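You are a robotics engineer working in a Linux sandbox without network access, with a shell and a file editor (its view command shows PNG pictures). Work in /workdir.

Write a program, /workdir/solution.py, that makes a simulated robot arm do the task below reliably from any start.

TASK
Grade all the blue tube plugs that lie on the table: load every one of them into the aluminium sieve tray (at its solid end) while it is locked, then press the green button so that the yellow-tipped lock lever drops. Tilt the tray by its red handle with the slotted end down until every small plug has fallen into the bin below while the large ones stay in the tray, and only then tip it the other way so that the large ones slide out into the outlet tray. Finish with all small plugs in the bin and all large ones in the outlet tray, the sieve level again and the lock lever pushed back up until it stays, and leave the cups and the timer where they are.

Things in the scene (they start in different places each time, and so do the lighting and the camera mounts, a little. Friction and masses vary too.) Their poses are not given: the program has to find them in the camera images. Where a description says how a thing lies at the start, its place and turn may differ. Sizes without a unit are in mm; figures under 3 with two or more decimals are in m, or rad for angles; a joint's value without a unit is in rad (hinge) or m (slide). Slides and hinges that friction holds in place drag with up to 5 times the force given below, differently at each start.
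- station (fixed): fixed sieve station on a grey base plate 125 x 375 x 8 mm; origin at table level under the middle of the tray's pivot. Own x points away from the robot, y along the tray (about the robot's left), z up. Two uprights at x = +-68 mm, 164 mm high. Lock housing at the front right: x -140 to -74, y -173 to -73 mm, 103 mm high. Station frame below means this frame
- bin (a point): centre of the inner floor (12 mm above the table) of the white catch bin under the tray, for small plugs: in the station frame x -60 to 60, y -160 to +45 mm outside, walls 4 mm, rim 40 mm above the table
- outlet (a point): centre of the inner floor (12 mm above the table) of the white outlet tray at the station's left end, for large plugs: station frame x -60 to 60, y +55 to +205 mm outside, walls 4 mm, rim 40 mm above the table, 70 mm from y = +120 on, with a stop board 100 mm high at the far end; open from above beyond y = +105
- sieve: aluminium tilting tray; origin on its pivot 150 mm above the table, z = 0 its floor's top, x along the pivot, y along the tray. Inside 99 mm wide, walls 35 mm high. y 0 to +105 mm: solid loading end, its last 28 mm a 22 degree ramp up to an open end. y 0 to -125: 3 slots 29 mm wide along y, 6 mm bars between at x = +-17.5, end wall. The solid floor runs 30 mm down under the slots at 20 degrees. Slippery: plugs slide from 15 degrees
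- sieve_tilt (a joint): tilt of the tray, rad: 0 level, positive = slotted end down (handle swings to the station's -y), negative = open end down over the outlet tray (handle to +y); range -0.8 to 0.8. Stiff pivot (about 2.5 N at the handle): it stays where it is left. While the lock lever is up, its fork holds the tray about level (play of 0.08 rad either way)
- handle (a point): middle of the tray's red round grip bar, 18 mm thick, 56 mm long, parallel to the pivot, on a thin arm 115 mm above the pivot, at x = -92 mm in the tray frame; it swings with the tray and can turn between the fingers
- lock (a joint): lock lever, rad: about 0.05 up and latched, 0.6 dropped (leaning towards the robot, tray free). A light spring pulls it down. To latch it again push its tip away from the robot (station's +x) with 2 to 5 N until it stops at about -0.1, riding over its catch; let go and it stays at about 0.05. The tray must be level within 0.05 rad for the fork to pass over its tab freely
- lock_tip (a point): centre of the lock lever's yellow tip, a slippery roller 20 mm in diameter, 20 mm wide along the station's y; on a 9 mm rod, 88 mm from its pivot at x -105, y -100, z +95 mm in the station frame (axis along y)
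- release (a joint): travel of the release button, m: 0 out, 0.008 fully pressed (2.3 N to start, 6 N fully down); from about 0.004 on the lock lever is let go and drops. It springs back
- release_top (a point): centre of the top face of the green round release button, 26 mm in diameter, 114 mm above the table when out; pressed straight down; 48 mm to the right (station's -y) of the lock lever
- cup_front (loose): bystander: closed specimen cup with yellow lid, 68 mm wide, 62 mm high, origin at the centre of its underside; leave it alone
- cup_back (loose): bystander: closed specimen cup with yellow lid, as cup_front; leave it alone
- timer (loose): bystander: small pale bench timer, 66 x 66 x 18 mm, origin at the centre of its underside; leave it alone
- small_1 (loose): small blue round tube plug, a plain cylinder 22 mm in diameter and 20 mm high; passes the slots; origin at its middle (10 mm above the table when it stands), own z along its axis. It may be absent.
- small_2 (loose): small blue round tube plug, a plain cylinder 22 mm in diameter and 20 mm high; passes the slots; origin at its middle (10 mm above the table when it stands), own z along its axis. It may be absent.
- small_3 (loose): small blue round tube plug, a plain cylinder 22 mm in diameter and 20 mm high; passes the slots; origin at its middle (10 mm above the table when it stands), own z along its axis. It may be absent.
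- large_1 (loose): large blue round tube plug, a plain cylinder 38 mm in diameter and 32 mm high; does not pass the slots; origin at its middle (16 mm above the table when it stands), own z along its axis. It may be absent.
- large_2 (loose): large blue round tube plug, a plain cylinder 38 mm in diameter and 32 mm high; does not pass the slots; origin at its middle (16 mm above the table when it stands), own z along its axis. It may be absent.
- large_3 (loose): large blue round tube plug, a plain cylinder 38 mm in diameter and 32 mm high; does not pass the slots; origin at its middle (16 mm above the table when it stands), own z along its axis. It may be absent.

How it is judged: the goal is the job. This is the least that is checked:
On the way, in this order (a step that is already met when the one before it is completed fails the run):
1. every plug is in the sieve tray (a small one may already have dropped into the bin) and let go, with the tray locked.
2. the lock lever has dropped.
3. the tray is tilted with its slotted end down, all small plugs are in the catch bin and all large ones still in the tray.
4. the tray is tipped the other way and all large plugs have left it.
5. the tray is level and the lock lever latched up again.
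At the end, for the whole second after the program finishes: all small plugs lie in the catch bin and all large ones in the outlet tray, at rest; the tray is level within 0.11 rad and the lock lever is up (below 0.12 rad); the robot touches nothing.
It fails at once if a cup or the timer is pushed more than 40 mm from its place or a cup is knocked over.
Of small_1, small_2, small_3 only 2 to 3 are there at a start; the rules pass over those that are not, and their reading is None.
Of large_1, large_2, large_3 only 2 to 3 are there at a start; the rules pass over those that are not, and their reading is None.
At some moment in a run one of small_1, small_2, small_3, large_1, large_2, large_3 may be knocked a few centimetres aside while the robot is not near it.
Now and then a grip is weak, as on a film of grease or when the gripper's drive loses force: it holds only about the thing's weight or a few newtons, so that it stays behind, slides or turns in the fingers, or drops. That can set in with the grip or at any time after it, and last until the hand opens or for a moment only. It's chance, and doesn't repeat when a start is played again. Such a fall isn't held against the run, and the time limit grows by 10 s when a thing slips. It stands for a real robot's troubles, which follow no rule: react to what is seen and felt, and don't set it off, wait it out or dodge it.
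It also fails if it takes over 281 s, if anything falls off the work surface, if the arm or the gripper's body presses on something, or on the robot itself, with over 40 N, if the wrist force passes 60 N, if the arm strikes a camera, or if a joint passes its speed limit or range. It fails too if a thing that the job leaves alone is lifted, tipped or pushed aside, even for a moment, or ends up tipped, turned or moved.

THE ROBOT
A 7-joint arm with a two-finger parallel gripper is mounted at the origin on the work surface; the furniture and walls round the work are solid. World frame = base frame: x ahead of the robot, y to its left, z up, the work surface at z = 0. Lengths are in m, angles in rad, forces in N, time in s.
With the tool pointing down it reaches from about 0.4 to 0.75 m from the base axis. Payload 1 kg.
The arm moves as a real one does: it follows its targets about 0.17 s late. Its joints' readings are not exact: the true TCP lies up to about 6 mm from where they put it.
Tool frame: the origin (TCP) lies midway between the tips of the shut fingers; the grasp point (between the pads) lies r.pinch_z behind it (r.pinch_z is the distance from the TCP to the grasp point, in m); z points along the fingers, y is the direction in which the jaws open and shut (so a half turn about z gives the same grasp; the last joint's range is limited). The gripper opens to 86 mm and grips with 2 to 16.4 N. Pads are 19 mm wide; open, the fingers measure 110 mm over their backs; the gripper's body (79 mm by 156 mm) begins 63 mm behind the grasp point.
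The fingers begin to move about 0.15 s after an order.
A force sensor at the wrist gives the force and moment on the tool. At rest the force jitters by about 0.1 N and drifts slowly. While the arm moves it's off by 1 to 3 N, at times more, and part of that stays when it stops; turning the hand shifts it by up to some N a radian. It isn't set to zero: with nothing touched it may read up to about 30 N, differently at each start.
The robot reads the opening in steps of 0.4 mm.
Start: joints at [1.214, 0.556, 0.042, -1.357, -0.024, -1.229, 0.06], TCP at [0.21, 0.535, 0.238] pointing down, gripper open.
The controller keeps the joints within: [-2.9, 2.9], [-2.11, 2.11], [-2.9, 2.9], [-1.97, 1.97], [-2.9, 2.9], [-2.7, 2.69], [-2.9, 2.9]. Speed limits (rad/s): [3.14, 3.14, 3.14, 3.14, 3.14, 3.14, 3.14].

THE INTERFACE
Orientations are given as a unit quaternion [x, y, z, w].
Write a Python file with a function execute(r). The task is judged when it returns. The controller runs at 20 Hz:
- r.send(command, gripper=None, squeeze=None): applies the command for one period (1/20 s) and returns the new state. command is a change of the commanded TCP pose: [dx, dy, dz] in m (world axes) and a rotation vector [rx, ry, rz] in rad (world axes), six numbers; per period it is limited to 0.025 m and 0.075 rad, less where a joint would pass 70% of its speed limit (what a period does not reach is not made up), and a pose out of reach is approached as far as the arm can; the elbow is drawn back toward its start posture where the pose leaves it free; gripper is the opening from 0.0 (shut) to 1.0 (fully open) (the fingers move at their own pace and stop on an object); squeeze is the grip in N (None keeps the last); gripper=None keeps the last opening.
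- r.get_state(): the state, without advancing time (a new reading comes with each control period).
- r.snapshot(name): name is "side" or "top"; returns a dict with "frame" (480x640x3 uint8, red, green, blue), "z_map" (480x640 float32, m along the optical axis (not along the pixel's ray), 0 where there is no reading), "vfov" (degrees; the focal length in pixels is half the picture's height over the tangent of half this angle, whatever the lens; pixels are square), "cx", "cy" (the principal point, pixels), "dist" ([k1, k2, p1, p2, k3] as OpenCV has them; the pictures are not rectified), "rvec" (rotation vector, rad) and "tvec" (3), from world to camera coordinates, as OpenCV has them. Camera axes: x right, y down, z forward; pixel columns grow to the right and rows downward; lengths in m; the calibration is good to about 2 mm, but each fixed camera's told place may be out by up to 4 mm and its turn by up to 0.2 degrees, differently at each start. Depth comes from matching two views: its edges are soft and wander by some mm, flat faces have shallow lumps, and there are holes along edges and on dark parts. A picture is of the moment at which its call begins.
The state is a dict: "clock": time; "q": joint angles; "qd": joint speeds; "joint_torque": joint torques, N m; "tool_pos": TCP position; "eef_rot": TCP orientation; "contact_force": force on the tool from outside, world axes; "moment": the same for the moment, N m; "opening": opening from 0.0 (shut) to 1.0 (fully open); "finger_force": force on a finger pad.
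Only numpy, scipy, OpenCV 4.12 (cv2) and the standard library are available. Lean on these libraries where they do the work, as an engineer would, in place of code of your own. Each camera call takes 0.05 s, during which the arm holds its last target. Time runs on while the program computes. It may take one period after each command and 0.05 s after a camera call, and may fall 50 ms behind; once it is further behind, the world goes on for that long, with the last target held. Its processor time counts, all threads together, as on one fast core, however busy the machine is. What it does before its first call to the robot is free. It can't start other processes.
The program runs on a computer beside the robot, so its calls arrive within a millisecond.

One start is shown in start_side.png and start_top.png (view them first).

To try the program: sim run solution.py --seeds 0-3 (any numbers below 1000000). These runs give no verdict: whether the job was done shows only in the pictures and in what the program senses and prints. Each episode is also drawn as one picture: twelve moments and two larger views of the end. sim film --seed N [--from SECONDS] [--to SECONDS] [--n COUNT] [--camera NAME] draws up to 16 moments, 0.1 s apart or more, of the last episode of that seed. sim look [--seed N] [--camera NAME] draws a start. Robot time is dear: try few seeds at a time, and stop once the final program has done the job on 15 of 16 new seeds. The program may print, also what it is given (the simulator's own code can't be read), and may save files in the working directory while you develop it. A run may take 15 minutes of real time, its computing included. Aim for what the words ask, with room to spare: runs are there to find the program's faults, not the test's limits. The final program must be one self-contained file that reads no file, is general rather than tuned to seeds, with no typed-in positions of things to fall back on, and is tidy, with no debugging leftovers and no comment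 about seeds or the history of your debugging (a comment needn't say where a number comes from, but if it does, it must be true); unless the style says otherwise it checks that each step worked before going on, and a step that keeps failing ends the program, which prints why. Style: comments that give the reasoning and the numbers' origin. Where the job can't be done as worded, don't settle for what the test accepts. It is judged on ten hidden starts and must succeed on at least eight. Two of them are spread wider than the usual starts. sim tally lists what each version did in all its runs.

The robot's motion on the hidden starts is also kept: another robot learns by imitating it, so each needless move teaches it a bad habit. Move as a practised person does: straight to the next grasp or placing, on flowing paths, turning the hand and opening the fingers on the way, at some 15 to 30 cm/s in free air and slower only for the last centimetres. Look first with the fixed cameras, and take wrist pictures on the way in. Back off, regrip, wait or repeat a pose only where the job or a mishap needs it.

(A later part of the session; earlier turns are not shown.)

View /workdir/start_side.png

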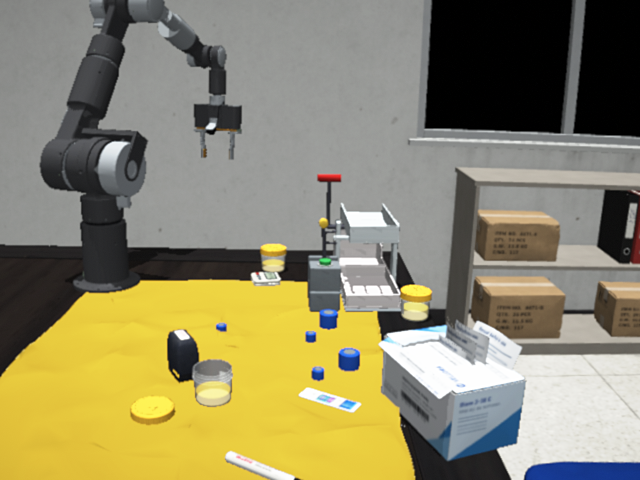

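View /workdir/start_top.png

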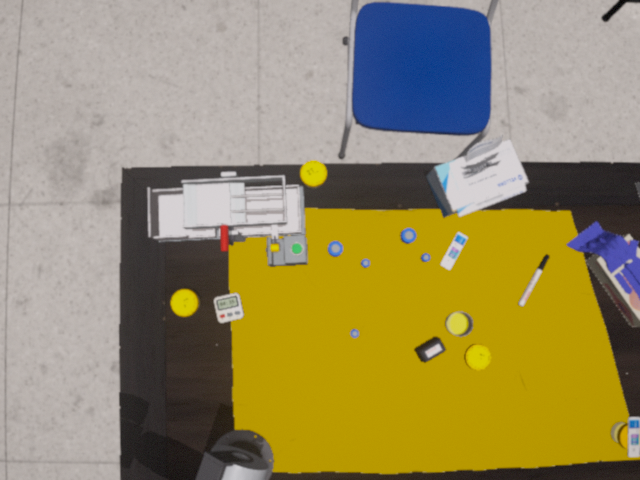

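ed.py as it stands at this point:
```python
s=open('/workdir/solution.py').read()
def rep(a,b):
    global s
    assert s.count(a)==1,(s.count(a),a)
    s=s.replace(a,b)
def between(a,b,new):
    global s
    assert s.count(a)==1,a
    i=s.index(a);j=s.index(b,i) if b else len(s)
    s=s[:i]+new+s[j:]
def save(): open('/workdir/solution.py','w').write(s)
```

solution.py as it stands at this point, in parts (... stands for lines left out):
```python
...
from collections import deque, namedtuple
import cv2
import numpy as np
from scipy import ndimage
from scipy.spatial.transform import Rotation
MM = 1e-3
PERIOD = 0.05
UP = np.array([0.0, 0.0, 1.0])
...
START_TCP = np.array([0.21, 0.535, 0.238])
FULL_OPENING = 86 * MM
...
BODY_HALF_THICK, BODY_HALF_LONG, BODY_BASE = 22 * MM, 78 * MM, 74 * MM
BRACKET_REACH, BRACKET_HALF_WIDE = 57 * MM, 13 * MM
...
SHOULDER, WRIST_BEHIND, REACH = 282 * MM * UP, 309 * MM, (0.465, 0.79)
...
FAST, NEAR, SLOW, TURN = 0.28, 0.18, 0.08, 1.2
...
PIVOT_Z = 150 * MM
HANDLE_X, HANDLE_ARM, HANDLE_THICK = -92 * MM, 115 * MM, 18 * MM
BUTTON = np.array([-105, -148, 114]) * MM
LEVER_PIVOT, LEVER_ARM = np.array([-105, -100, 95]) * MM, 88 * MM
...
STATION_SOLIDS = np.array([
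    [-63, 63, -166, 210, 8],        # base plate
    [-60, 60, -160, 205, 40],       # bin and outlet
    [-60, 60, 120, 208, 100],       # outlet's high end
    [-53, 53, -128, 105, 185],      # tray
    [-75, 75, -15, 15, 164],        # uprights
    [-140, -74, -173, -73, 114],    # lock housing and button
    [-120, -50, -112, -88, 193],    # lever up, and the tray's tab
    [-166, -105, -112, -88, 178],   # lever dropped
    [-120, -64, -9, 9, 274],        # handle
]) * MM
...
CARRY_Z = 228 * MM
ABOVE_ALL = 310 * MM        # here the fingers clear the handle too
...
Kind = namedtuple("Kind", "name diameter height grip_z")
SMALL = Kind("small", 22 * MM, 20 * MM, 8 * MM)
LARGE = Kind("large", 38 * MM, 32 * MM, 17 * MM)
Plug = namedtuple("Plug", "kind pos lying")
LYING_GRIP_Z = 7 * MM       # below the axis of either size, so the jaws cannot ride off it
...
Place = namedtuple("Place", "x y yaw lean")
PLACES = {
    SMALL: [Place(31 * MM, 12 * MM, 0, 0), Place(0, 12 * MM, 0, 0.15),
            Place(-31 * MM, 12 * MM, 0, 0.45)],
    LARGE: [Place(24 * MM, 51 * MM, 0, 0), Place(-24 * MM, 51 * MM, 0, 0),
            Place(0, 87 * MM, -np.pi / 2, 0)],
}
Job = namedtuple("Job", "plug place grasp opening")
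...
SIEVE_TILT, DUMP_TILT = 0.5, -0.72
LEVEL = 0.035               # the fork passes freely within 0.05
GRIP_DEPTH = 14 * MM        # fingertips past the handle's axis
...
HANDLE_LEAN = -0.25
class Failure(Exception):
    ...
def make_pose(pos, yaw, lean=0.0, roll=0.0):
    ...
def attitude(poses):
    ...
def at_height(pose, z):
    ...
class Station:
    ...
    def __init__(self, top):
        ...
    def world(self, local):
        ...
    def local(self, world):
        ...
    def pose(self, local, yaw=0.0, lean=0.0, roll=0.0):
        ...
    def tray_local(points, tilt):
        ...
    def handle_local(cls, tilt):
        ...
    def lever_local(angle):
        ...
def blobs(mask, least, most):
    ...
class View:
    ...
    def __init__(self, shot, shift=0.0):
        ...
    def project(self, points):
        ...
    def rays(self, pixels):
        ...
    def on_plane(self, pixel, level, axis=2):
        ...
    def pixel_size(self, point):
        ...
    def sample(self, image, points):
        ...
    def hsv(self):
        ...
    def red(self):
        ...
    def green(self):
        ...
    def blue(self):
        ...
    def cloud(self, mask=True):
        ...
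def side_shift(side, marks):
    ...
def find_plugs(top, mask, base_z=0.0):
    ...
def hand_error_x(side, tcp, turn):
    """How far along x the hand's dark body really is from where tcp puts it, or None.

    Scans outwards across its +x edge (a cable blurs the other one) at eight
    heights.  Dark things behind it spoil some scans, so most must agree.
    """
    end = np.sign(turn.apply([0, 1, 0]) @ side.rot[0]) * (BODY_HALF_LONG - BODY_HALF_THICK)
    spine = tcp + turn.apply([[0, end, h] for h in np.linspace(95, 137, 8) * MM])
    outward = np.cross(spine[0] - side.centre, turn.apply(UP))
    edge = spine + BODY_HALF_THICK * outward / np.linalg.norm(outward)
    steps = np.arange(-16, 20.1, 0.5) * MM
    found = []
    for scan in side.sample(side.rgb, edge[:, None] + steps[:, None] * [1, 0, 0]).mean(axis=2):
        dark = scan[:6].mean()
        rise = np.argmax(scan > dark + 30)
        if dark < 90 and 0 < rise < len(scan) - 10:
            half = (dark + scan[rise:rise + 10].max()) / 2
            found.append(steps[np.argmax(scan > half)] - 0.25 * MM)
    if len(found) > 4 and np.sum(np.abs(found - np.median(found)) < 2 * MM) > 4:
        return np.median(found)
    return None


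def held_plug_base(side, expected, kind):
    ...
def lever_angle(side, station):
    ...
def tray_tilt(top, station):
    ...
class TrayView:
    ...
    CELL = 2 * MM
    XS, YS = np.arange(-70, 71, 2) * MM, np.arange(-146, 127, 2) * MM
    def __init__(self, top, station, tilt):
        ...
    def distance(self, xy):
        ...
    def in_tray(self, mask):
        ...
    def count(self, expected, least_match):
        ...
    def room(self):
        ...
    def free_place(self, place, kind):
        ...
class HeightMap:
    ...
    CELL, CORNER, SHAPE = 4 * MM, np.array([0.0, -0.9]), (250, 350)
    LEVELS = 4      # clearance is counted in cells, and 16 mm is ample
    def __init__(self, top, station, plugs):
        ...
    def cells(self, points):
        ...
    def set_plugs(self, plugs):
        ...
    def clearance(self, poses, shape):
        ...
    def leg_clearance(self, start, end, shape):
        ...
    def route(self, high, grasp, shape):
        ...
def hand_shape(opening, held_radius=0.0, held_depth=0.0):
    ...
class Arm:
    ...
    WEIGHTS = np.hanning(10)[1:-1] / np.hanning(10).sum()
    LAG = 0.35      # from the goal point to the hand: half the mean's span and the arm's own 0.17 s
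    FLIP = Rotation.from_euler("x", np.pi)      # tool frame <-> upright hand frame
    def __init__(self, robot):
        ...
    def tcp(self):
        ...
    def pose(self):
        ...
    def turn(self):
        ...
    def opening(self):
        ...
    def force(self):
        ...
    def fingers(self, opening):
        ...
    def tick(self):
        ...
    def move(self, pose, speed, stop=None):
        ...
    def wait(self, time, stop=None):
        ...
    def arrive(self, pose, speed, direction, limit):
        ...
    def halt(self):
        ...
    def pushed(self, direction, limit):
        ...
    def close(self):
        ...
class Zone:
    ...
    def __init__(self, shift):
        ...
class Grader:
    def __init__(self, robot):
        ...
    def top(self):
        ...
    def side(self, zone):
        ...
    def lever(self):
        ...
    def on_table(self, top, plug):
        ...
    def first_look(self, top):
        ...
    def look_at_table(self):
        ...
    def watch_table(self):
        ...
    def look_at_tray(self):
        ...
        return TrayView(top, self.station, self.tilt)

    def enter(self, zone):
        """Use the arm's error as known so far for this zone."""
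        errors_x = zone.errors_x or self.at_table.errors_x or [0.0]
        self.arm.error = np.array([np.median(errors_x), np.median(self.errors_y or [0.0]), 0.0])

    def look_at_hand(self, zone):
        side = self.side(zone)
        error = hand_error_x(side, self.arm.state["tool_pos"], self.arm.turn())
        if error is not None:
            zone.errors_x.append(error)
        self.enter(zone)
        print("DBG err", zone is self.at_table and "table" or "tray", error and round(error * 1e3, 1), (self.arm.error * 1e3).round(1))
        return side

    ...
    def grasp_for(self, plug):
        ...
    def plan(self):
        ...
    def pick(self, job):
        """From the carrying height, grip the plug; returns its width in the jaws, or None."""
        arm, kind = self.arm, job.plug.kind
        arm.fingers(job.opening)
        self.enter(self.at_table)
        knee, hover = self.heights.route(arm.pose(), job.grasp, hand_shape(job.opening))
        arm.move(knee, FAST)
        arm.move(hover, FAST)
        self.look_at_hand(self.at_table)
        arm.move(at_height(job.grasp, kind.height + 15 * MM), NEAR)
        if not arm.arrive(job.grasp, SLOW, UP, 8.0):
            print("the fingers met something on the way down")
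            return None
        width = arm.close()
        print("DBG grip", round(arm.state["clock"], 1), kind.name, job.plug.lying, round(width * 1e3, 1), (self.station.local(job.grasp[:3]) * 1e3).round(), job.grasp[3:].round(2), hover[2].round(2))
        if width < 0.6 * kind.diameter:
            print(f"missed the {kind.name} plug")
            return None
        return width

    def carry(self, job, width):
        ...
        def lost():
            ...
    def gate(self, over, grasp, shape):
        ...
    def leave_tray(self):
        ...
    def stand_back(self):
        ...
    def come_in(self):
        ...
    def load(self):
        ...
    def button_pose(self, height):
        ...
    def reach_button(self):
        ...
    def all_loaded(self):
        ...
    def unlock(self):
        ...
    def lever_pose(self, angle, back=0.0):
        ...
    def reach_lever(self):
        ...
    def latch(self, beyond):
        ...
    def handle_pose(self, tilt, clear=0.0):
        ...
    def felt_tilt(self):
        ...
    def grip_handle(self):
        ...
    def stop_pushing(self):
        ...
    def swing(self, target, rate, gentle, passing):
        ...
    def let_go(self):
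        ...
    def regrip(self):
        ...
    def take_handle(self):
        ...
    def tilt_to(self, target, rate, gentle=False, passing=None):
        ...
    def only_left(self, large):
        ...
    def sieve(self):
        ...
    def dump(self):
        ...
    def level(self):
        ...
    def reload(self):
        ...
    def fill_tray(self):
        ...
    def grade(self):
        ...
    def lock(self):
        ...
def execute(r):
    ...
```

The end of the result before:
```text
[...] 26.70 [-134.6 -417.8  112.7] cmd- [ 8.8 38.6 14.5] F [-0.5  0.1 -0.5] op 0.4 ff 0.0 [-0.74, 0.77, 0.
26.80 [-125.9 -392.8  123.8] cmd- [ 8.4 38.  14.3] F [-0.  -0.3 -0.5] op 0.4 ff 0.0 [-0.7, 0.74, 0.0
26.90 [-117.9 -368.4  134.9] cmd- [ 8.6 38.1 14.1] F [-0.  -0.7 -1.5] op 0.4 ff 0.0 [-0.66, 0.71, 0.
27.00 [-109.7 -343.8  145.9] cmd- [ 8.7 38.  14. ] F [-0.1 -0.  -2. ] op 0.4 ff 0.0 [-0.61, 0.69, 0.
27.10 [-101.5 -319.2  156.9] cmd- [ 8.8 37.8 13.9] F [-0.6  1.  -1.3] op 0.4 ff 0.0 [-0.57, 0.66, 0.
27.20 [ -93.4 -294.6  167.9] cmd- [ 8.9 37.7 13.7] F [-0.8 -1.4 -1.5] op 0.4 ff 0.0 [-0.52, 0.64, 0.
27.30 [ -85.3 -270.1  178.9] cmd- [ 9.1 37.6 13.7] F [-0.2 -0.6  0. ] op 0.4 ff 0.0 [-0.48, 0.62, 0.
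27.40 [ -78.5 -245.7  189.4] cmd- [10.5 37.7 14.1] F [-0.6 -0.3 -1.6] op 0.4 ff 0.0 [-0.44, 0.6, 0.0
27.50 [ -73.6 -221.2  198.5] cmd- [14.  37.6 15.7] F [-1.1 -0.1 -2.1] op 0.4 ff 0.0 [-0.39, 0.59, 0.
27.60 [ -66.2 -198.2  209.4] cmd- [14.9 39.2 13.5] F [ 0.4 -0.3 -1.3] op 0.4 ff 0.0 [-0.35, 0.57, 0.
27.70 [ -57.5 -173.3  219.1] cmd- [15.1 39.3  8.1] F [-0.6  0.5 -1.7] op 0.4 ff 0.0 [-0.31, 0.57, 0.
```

```bash
cd /workdir; cat > v8.py <<'E'
import sys,cv2,numpy as np,solution as S,ld
rows=[]
for h in sys.argv[1:]:
    log,pics=ld.load(h);st=S.Station(S.View(pics[0][2]));V=S.View(pics[1][2])
    sh=S.side_shift(V,[(V.red(),st.world(st.handle_local(0.))),(V.green(),st.world(S.BUTTON-.005*S.UP))]);ims=[]
    for n,s,d,f in pics:
        if f!='look_at_hand':continue
        V=S.View(d,sh);turn=S.Rotation.from_quat(s['eef_rot'])*S.Arm.FLIP;e=S.hand_error_x(V,s['tool_pos'],turn)
        u,v=V.project(s['tool_pos']+[0,0,.065])[0].round()
        im=cv2.resize(cv2.getRectSubPix(V.rgb[...,::-1].copy(),(61,101),(u,v)),None,fx=3,fy=3,interpolation=2)
        for p in V.project(s['tool_pos']+turn.apply([[0,0,0],[0,0,.095],[0,0,.137]])): cv2.circle(im,tuple(((p-[u-30,v-50]+.5)*3).astype(int)),2,(0,0,255),-1)
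        cv2.putText(im,f"{e and round(e*1e3,1)}",(4,16),0,.55,(0,0,255),2);ims.append(im)
    ims=(ims+[ims[0]*0]*11)[:11];rows.append(np.hstack(ims))
cv2.imwrite('pics/z.png',np.vstack(rows))
E
python3 v8.py bc2d11 c56512 ddc8ca 877fd5
```

View /workdir/pics/z.png

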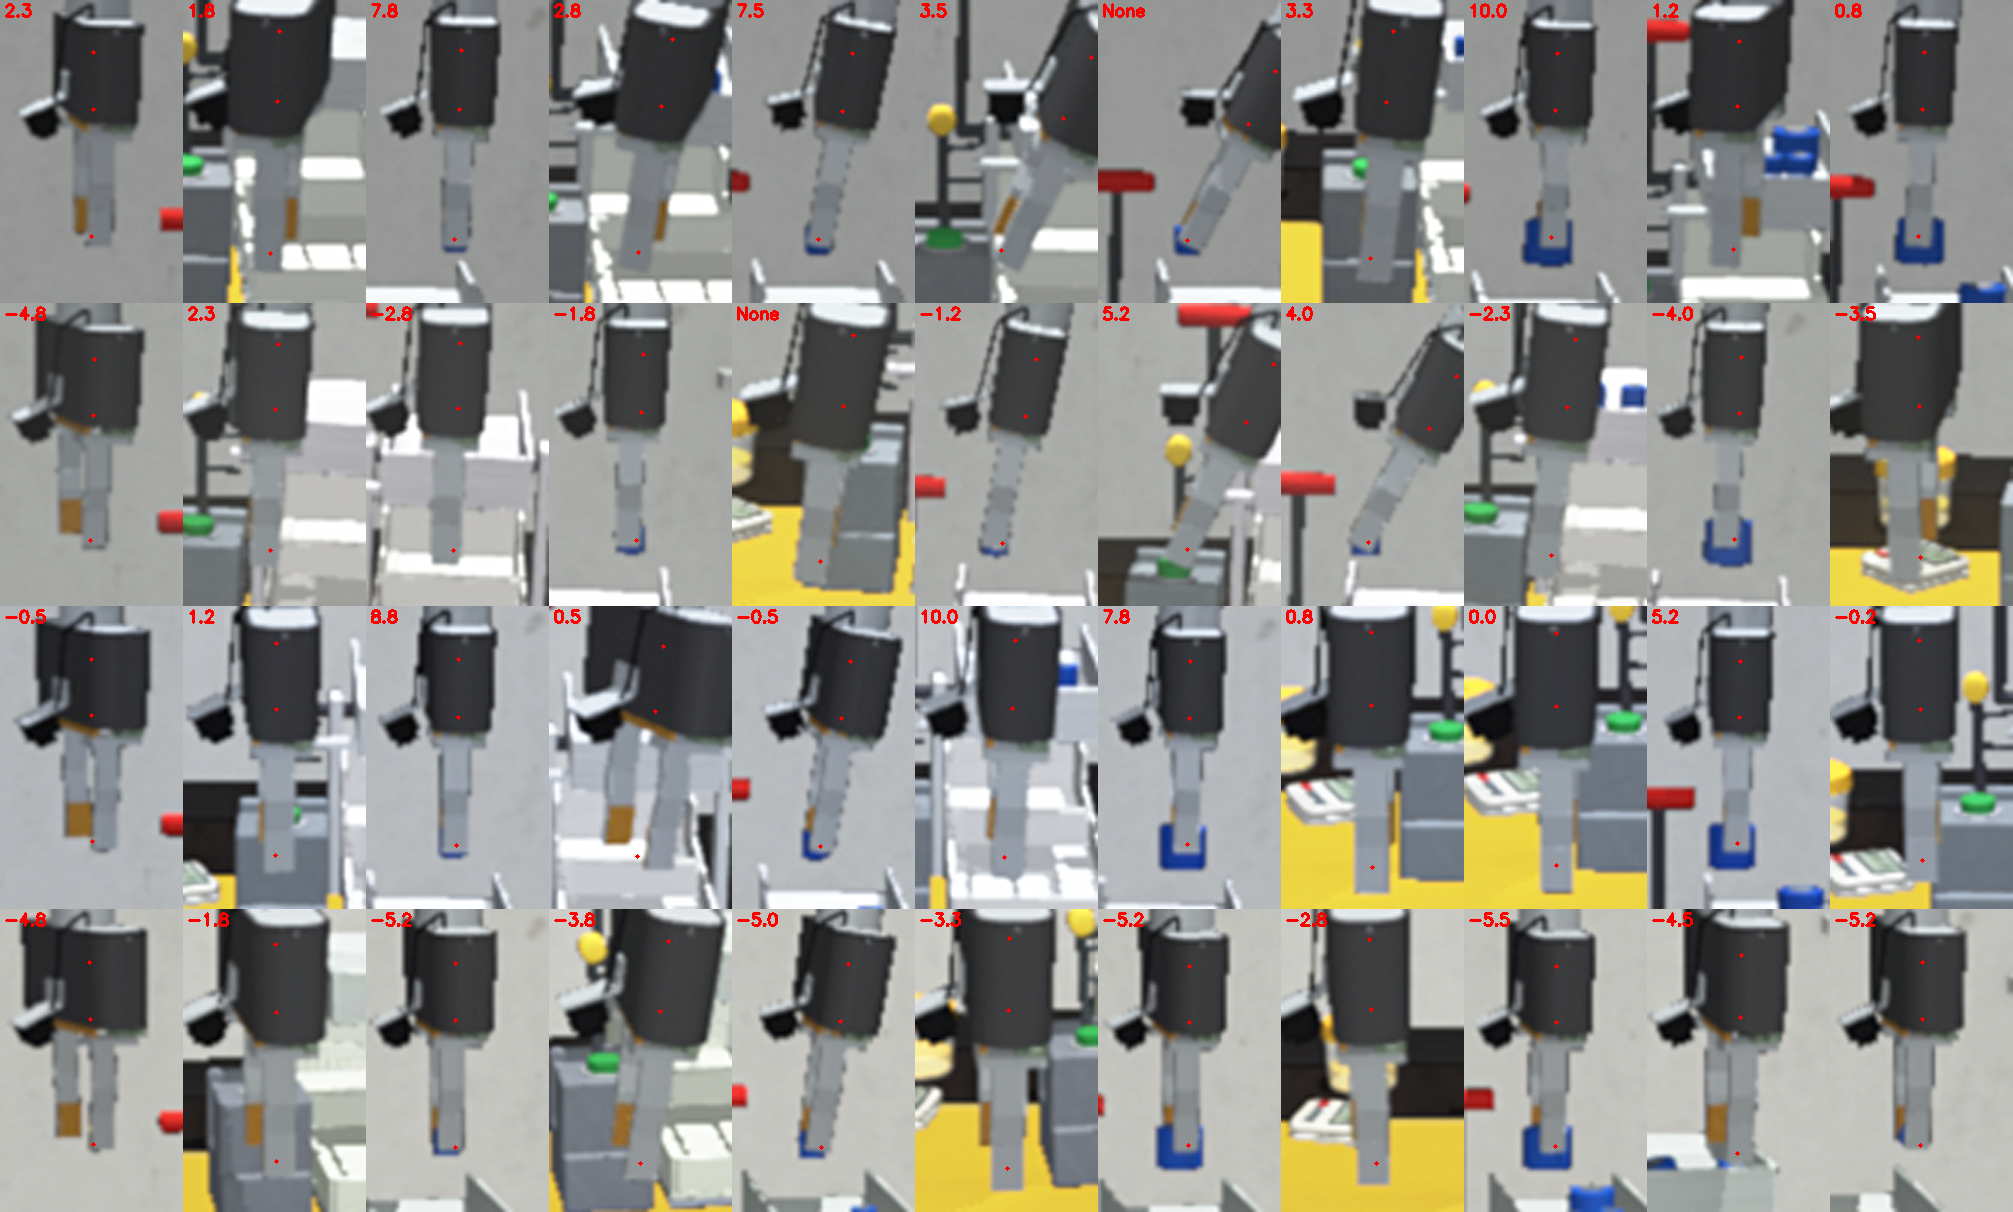

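```bash
cd /workdir; python3 - <<'E'
from ed import *
between("    end = np.sign(turn","    steps = np.arange(-16",'''    edges = []
    for end in np.array([-1, 1]) * (BODY_HALF_LONG - BODY_HALF_THICK):
        spine = tcp + turn.apply([[0, end, h] for h in np.linspace(95, 137, 8) * MM])
        outward = np.cross(spine[0] - side.centre, turn.apply(UP))
        edges.append(spine + BODY_HALF_THICK * outward / np.linalg.norm(outward))
    # The outline belongs to whichever rounded end shows further out, across the hand's axis.
    edge = max(edges, key=lambda e: (e[0] - side.centre) @ outward / np.linalg.norm(e[0] - side.centre))
''')
save()
E
cat > v9.py <<'E'
import sys,cv2,numpy as np,solution as S,ld
for h in sys.argv[1:]:
    log,pics=ld.load(h);st=S.Station(S.View(pics[0][2]));V=S.View(pics[1][2])
    sh=S.side_shift(V,[(V.red(),st.world(st.handle_local(0.))),(V.green(),st.world(S.BUTTON-.005*S.UP))]);o=[[],[]]
    for n,s,d,f in pics:
        if f!='look_at_hand':continue
        V=S.View(d,sh);turn=S.Rotation.from_quat(s['eef_rot'])*S.Arm.FLIP;e=S.hand_error_x(V,s['tool_pos'],turn)
        o[int(s['tool_pos'][1]>-.14)].append(None if e is None else round(float(e)*1e3,1))
    print(h,'table',o[0],'tray',o[1])
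E
python3 v9.py bc2d11 c56512 ddc8ca 877fd5 05a483 711be6 57287a
```

```text
bc2d11 table [1.8, 2.8, 3.5, 3.3, 1.2, 2.8] tray [2.3, 1.2, 1.8, 2.8, 1.2, 0.8, 1.5]
c56512 table [-4.8, -4.5, None, -4.0, -3.0, -3.5, -3.8, -5.8] tray [-4.8, -5.5, -4.8, -4.8, -5.8, -6.8, -6.5]
ddc8ca table [1.2, 0.5, 0.5, 0.8, 0.0, -0.2] tray [-0.5, -1.0, -0.5, -1.8, -1.5, -1.8]
877fd5 table [-1.8, -3.8, -3.3, -2.8, -4.5] tray [-4.8, -5.2, -5.0, -5.2, -5.5, -5.2, -4.8, -5.2]
05a483 table [0.0, -2.8, -1.8, -3.0] tray [-1.5, -3.3, -2.5, -2.8, -3.3]
711be6 table [3.0, 2.5, 2.8, 3.3, 1.8] tray [2.5, 1.2, 1.0, 0.8, -0.2, 0.8]
57287a table [4.0, 4.0, 4.8, 1.8, None] tray [1.8, 0.2, 2.0, 0.8, 0.2, -0.2]
```

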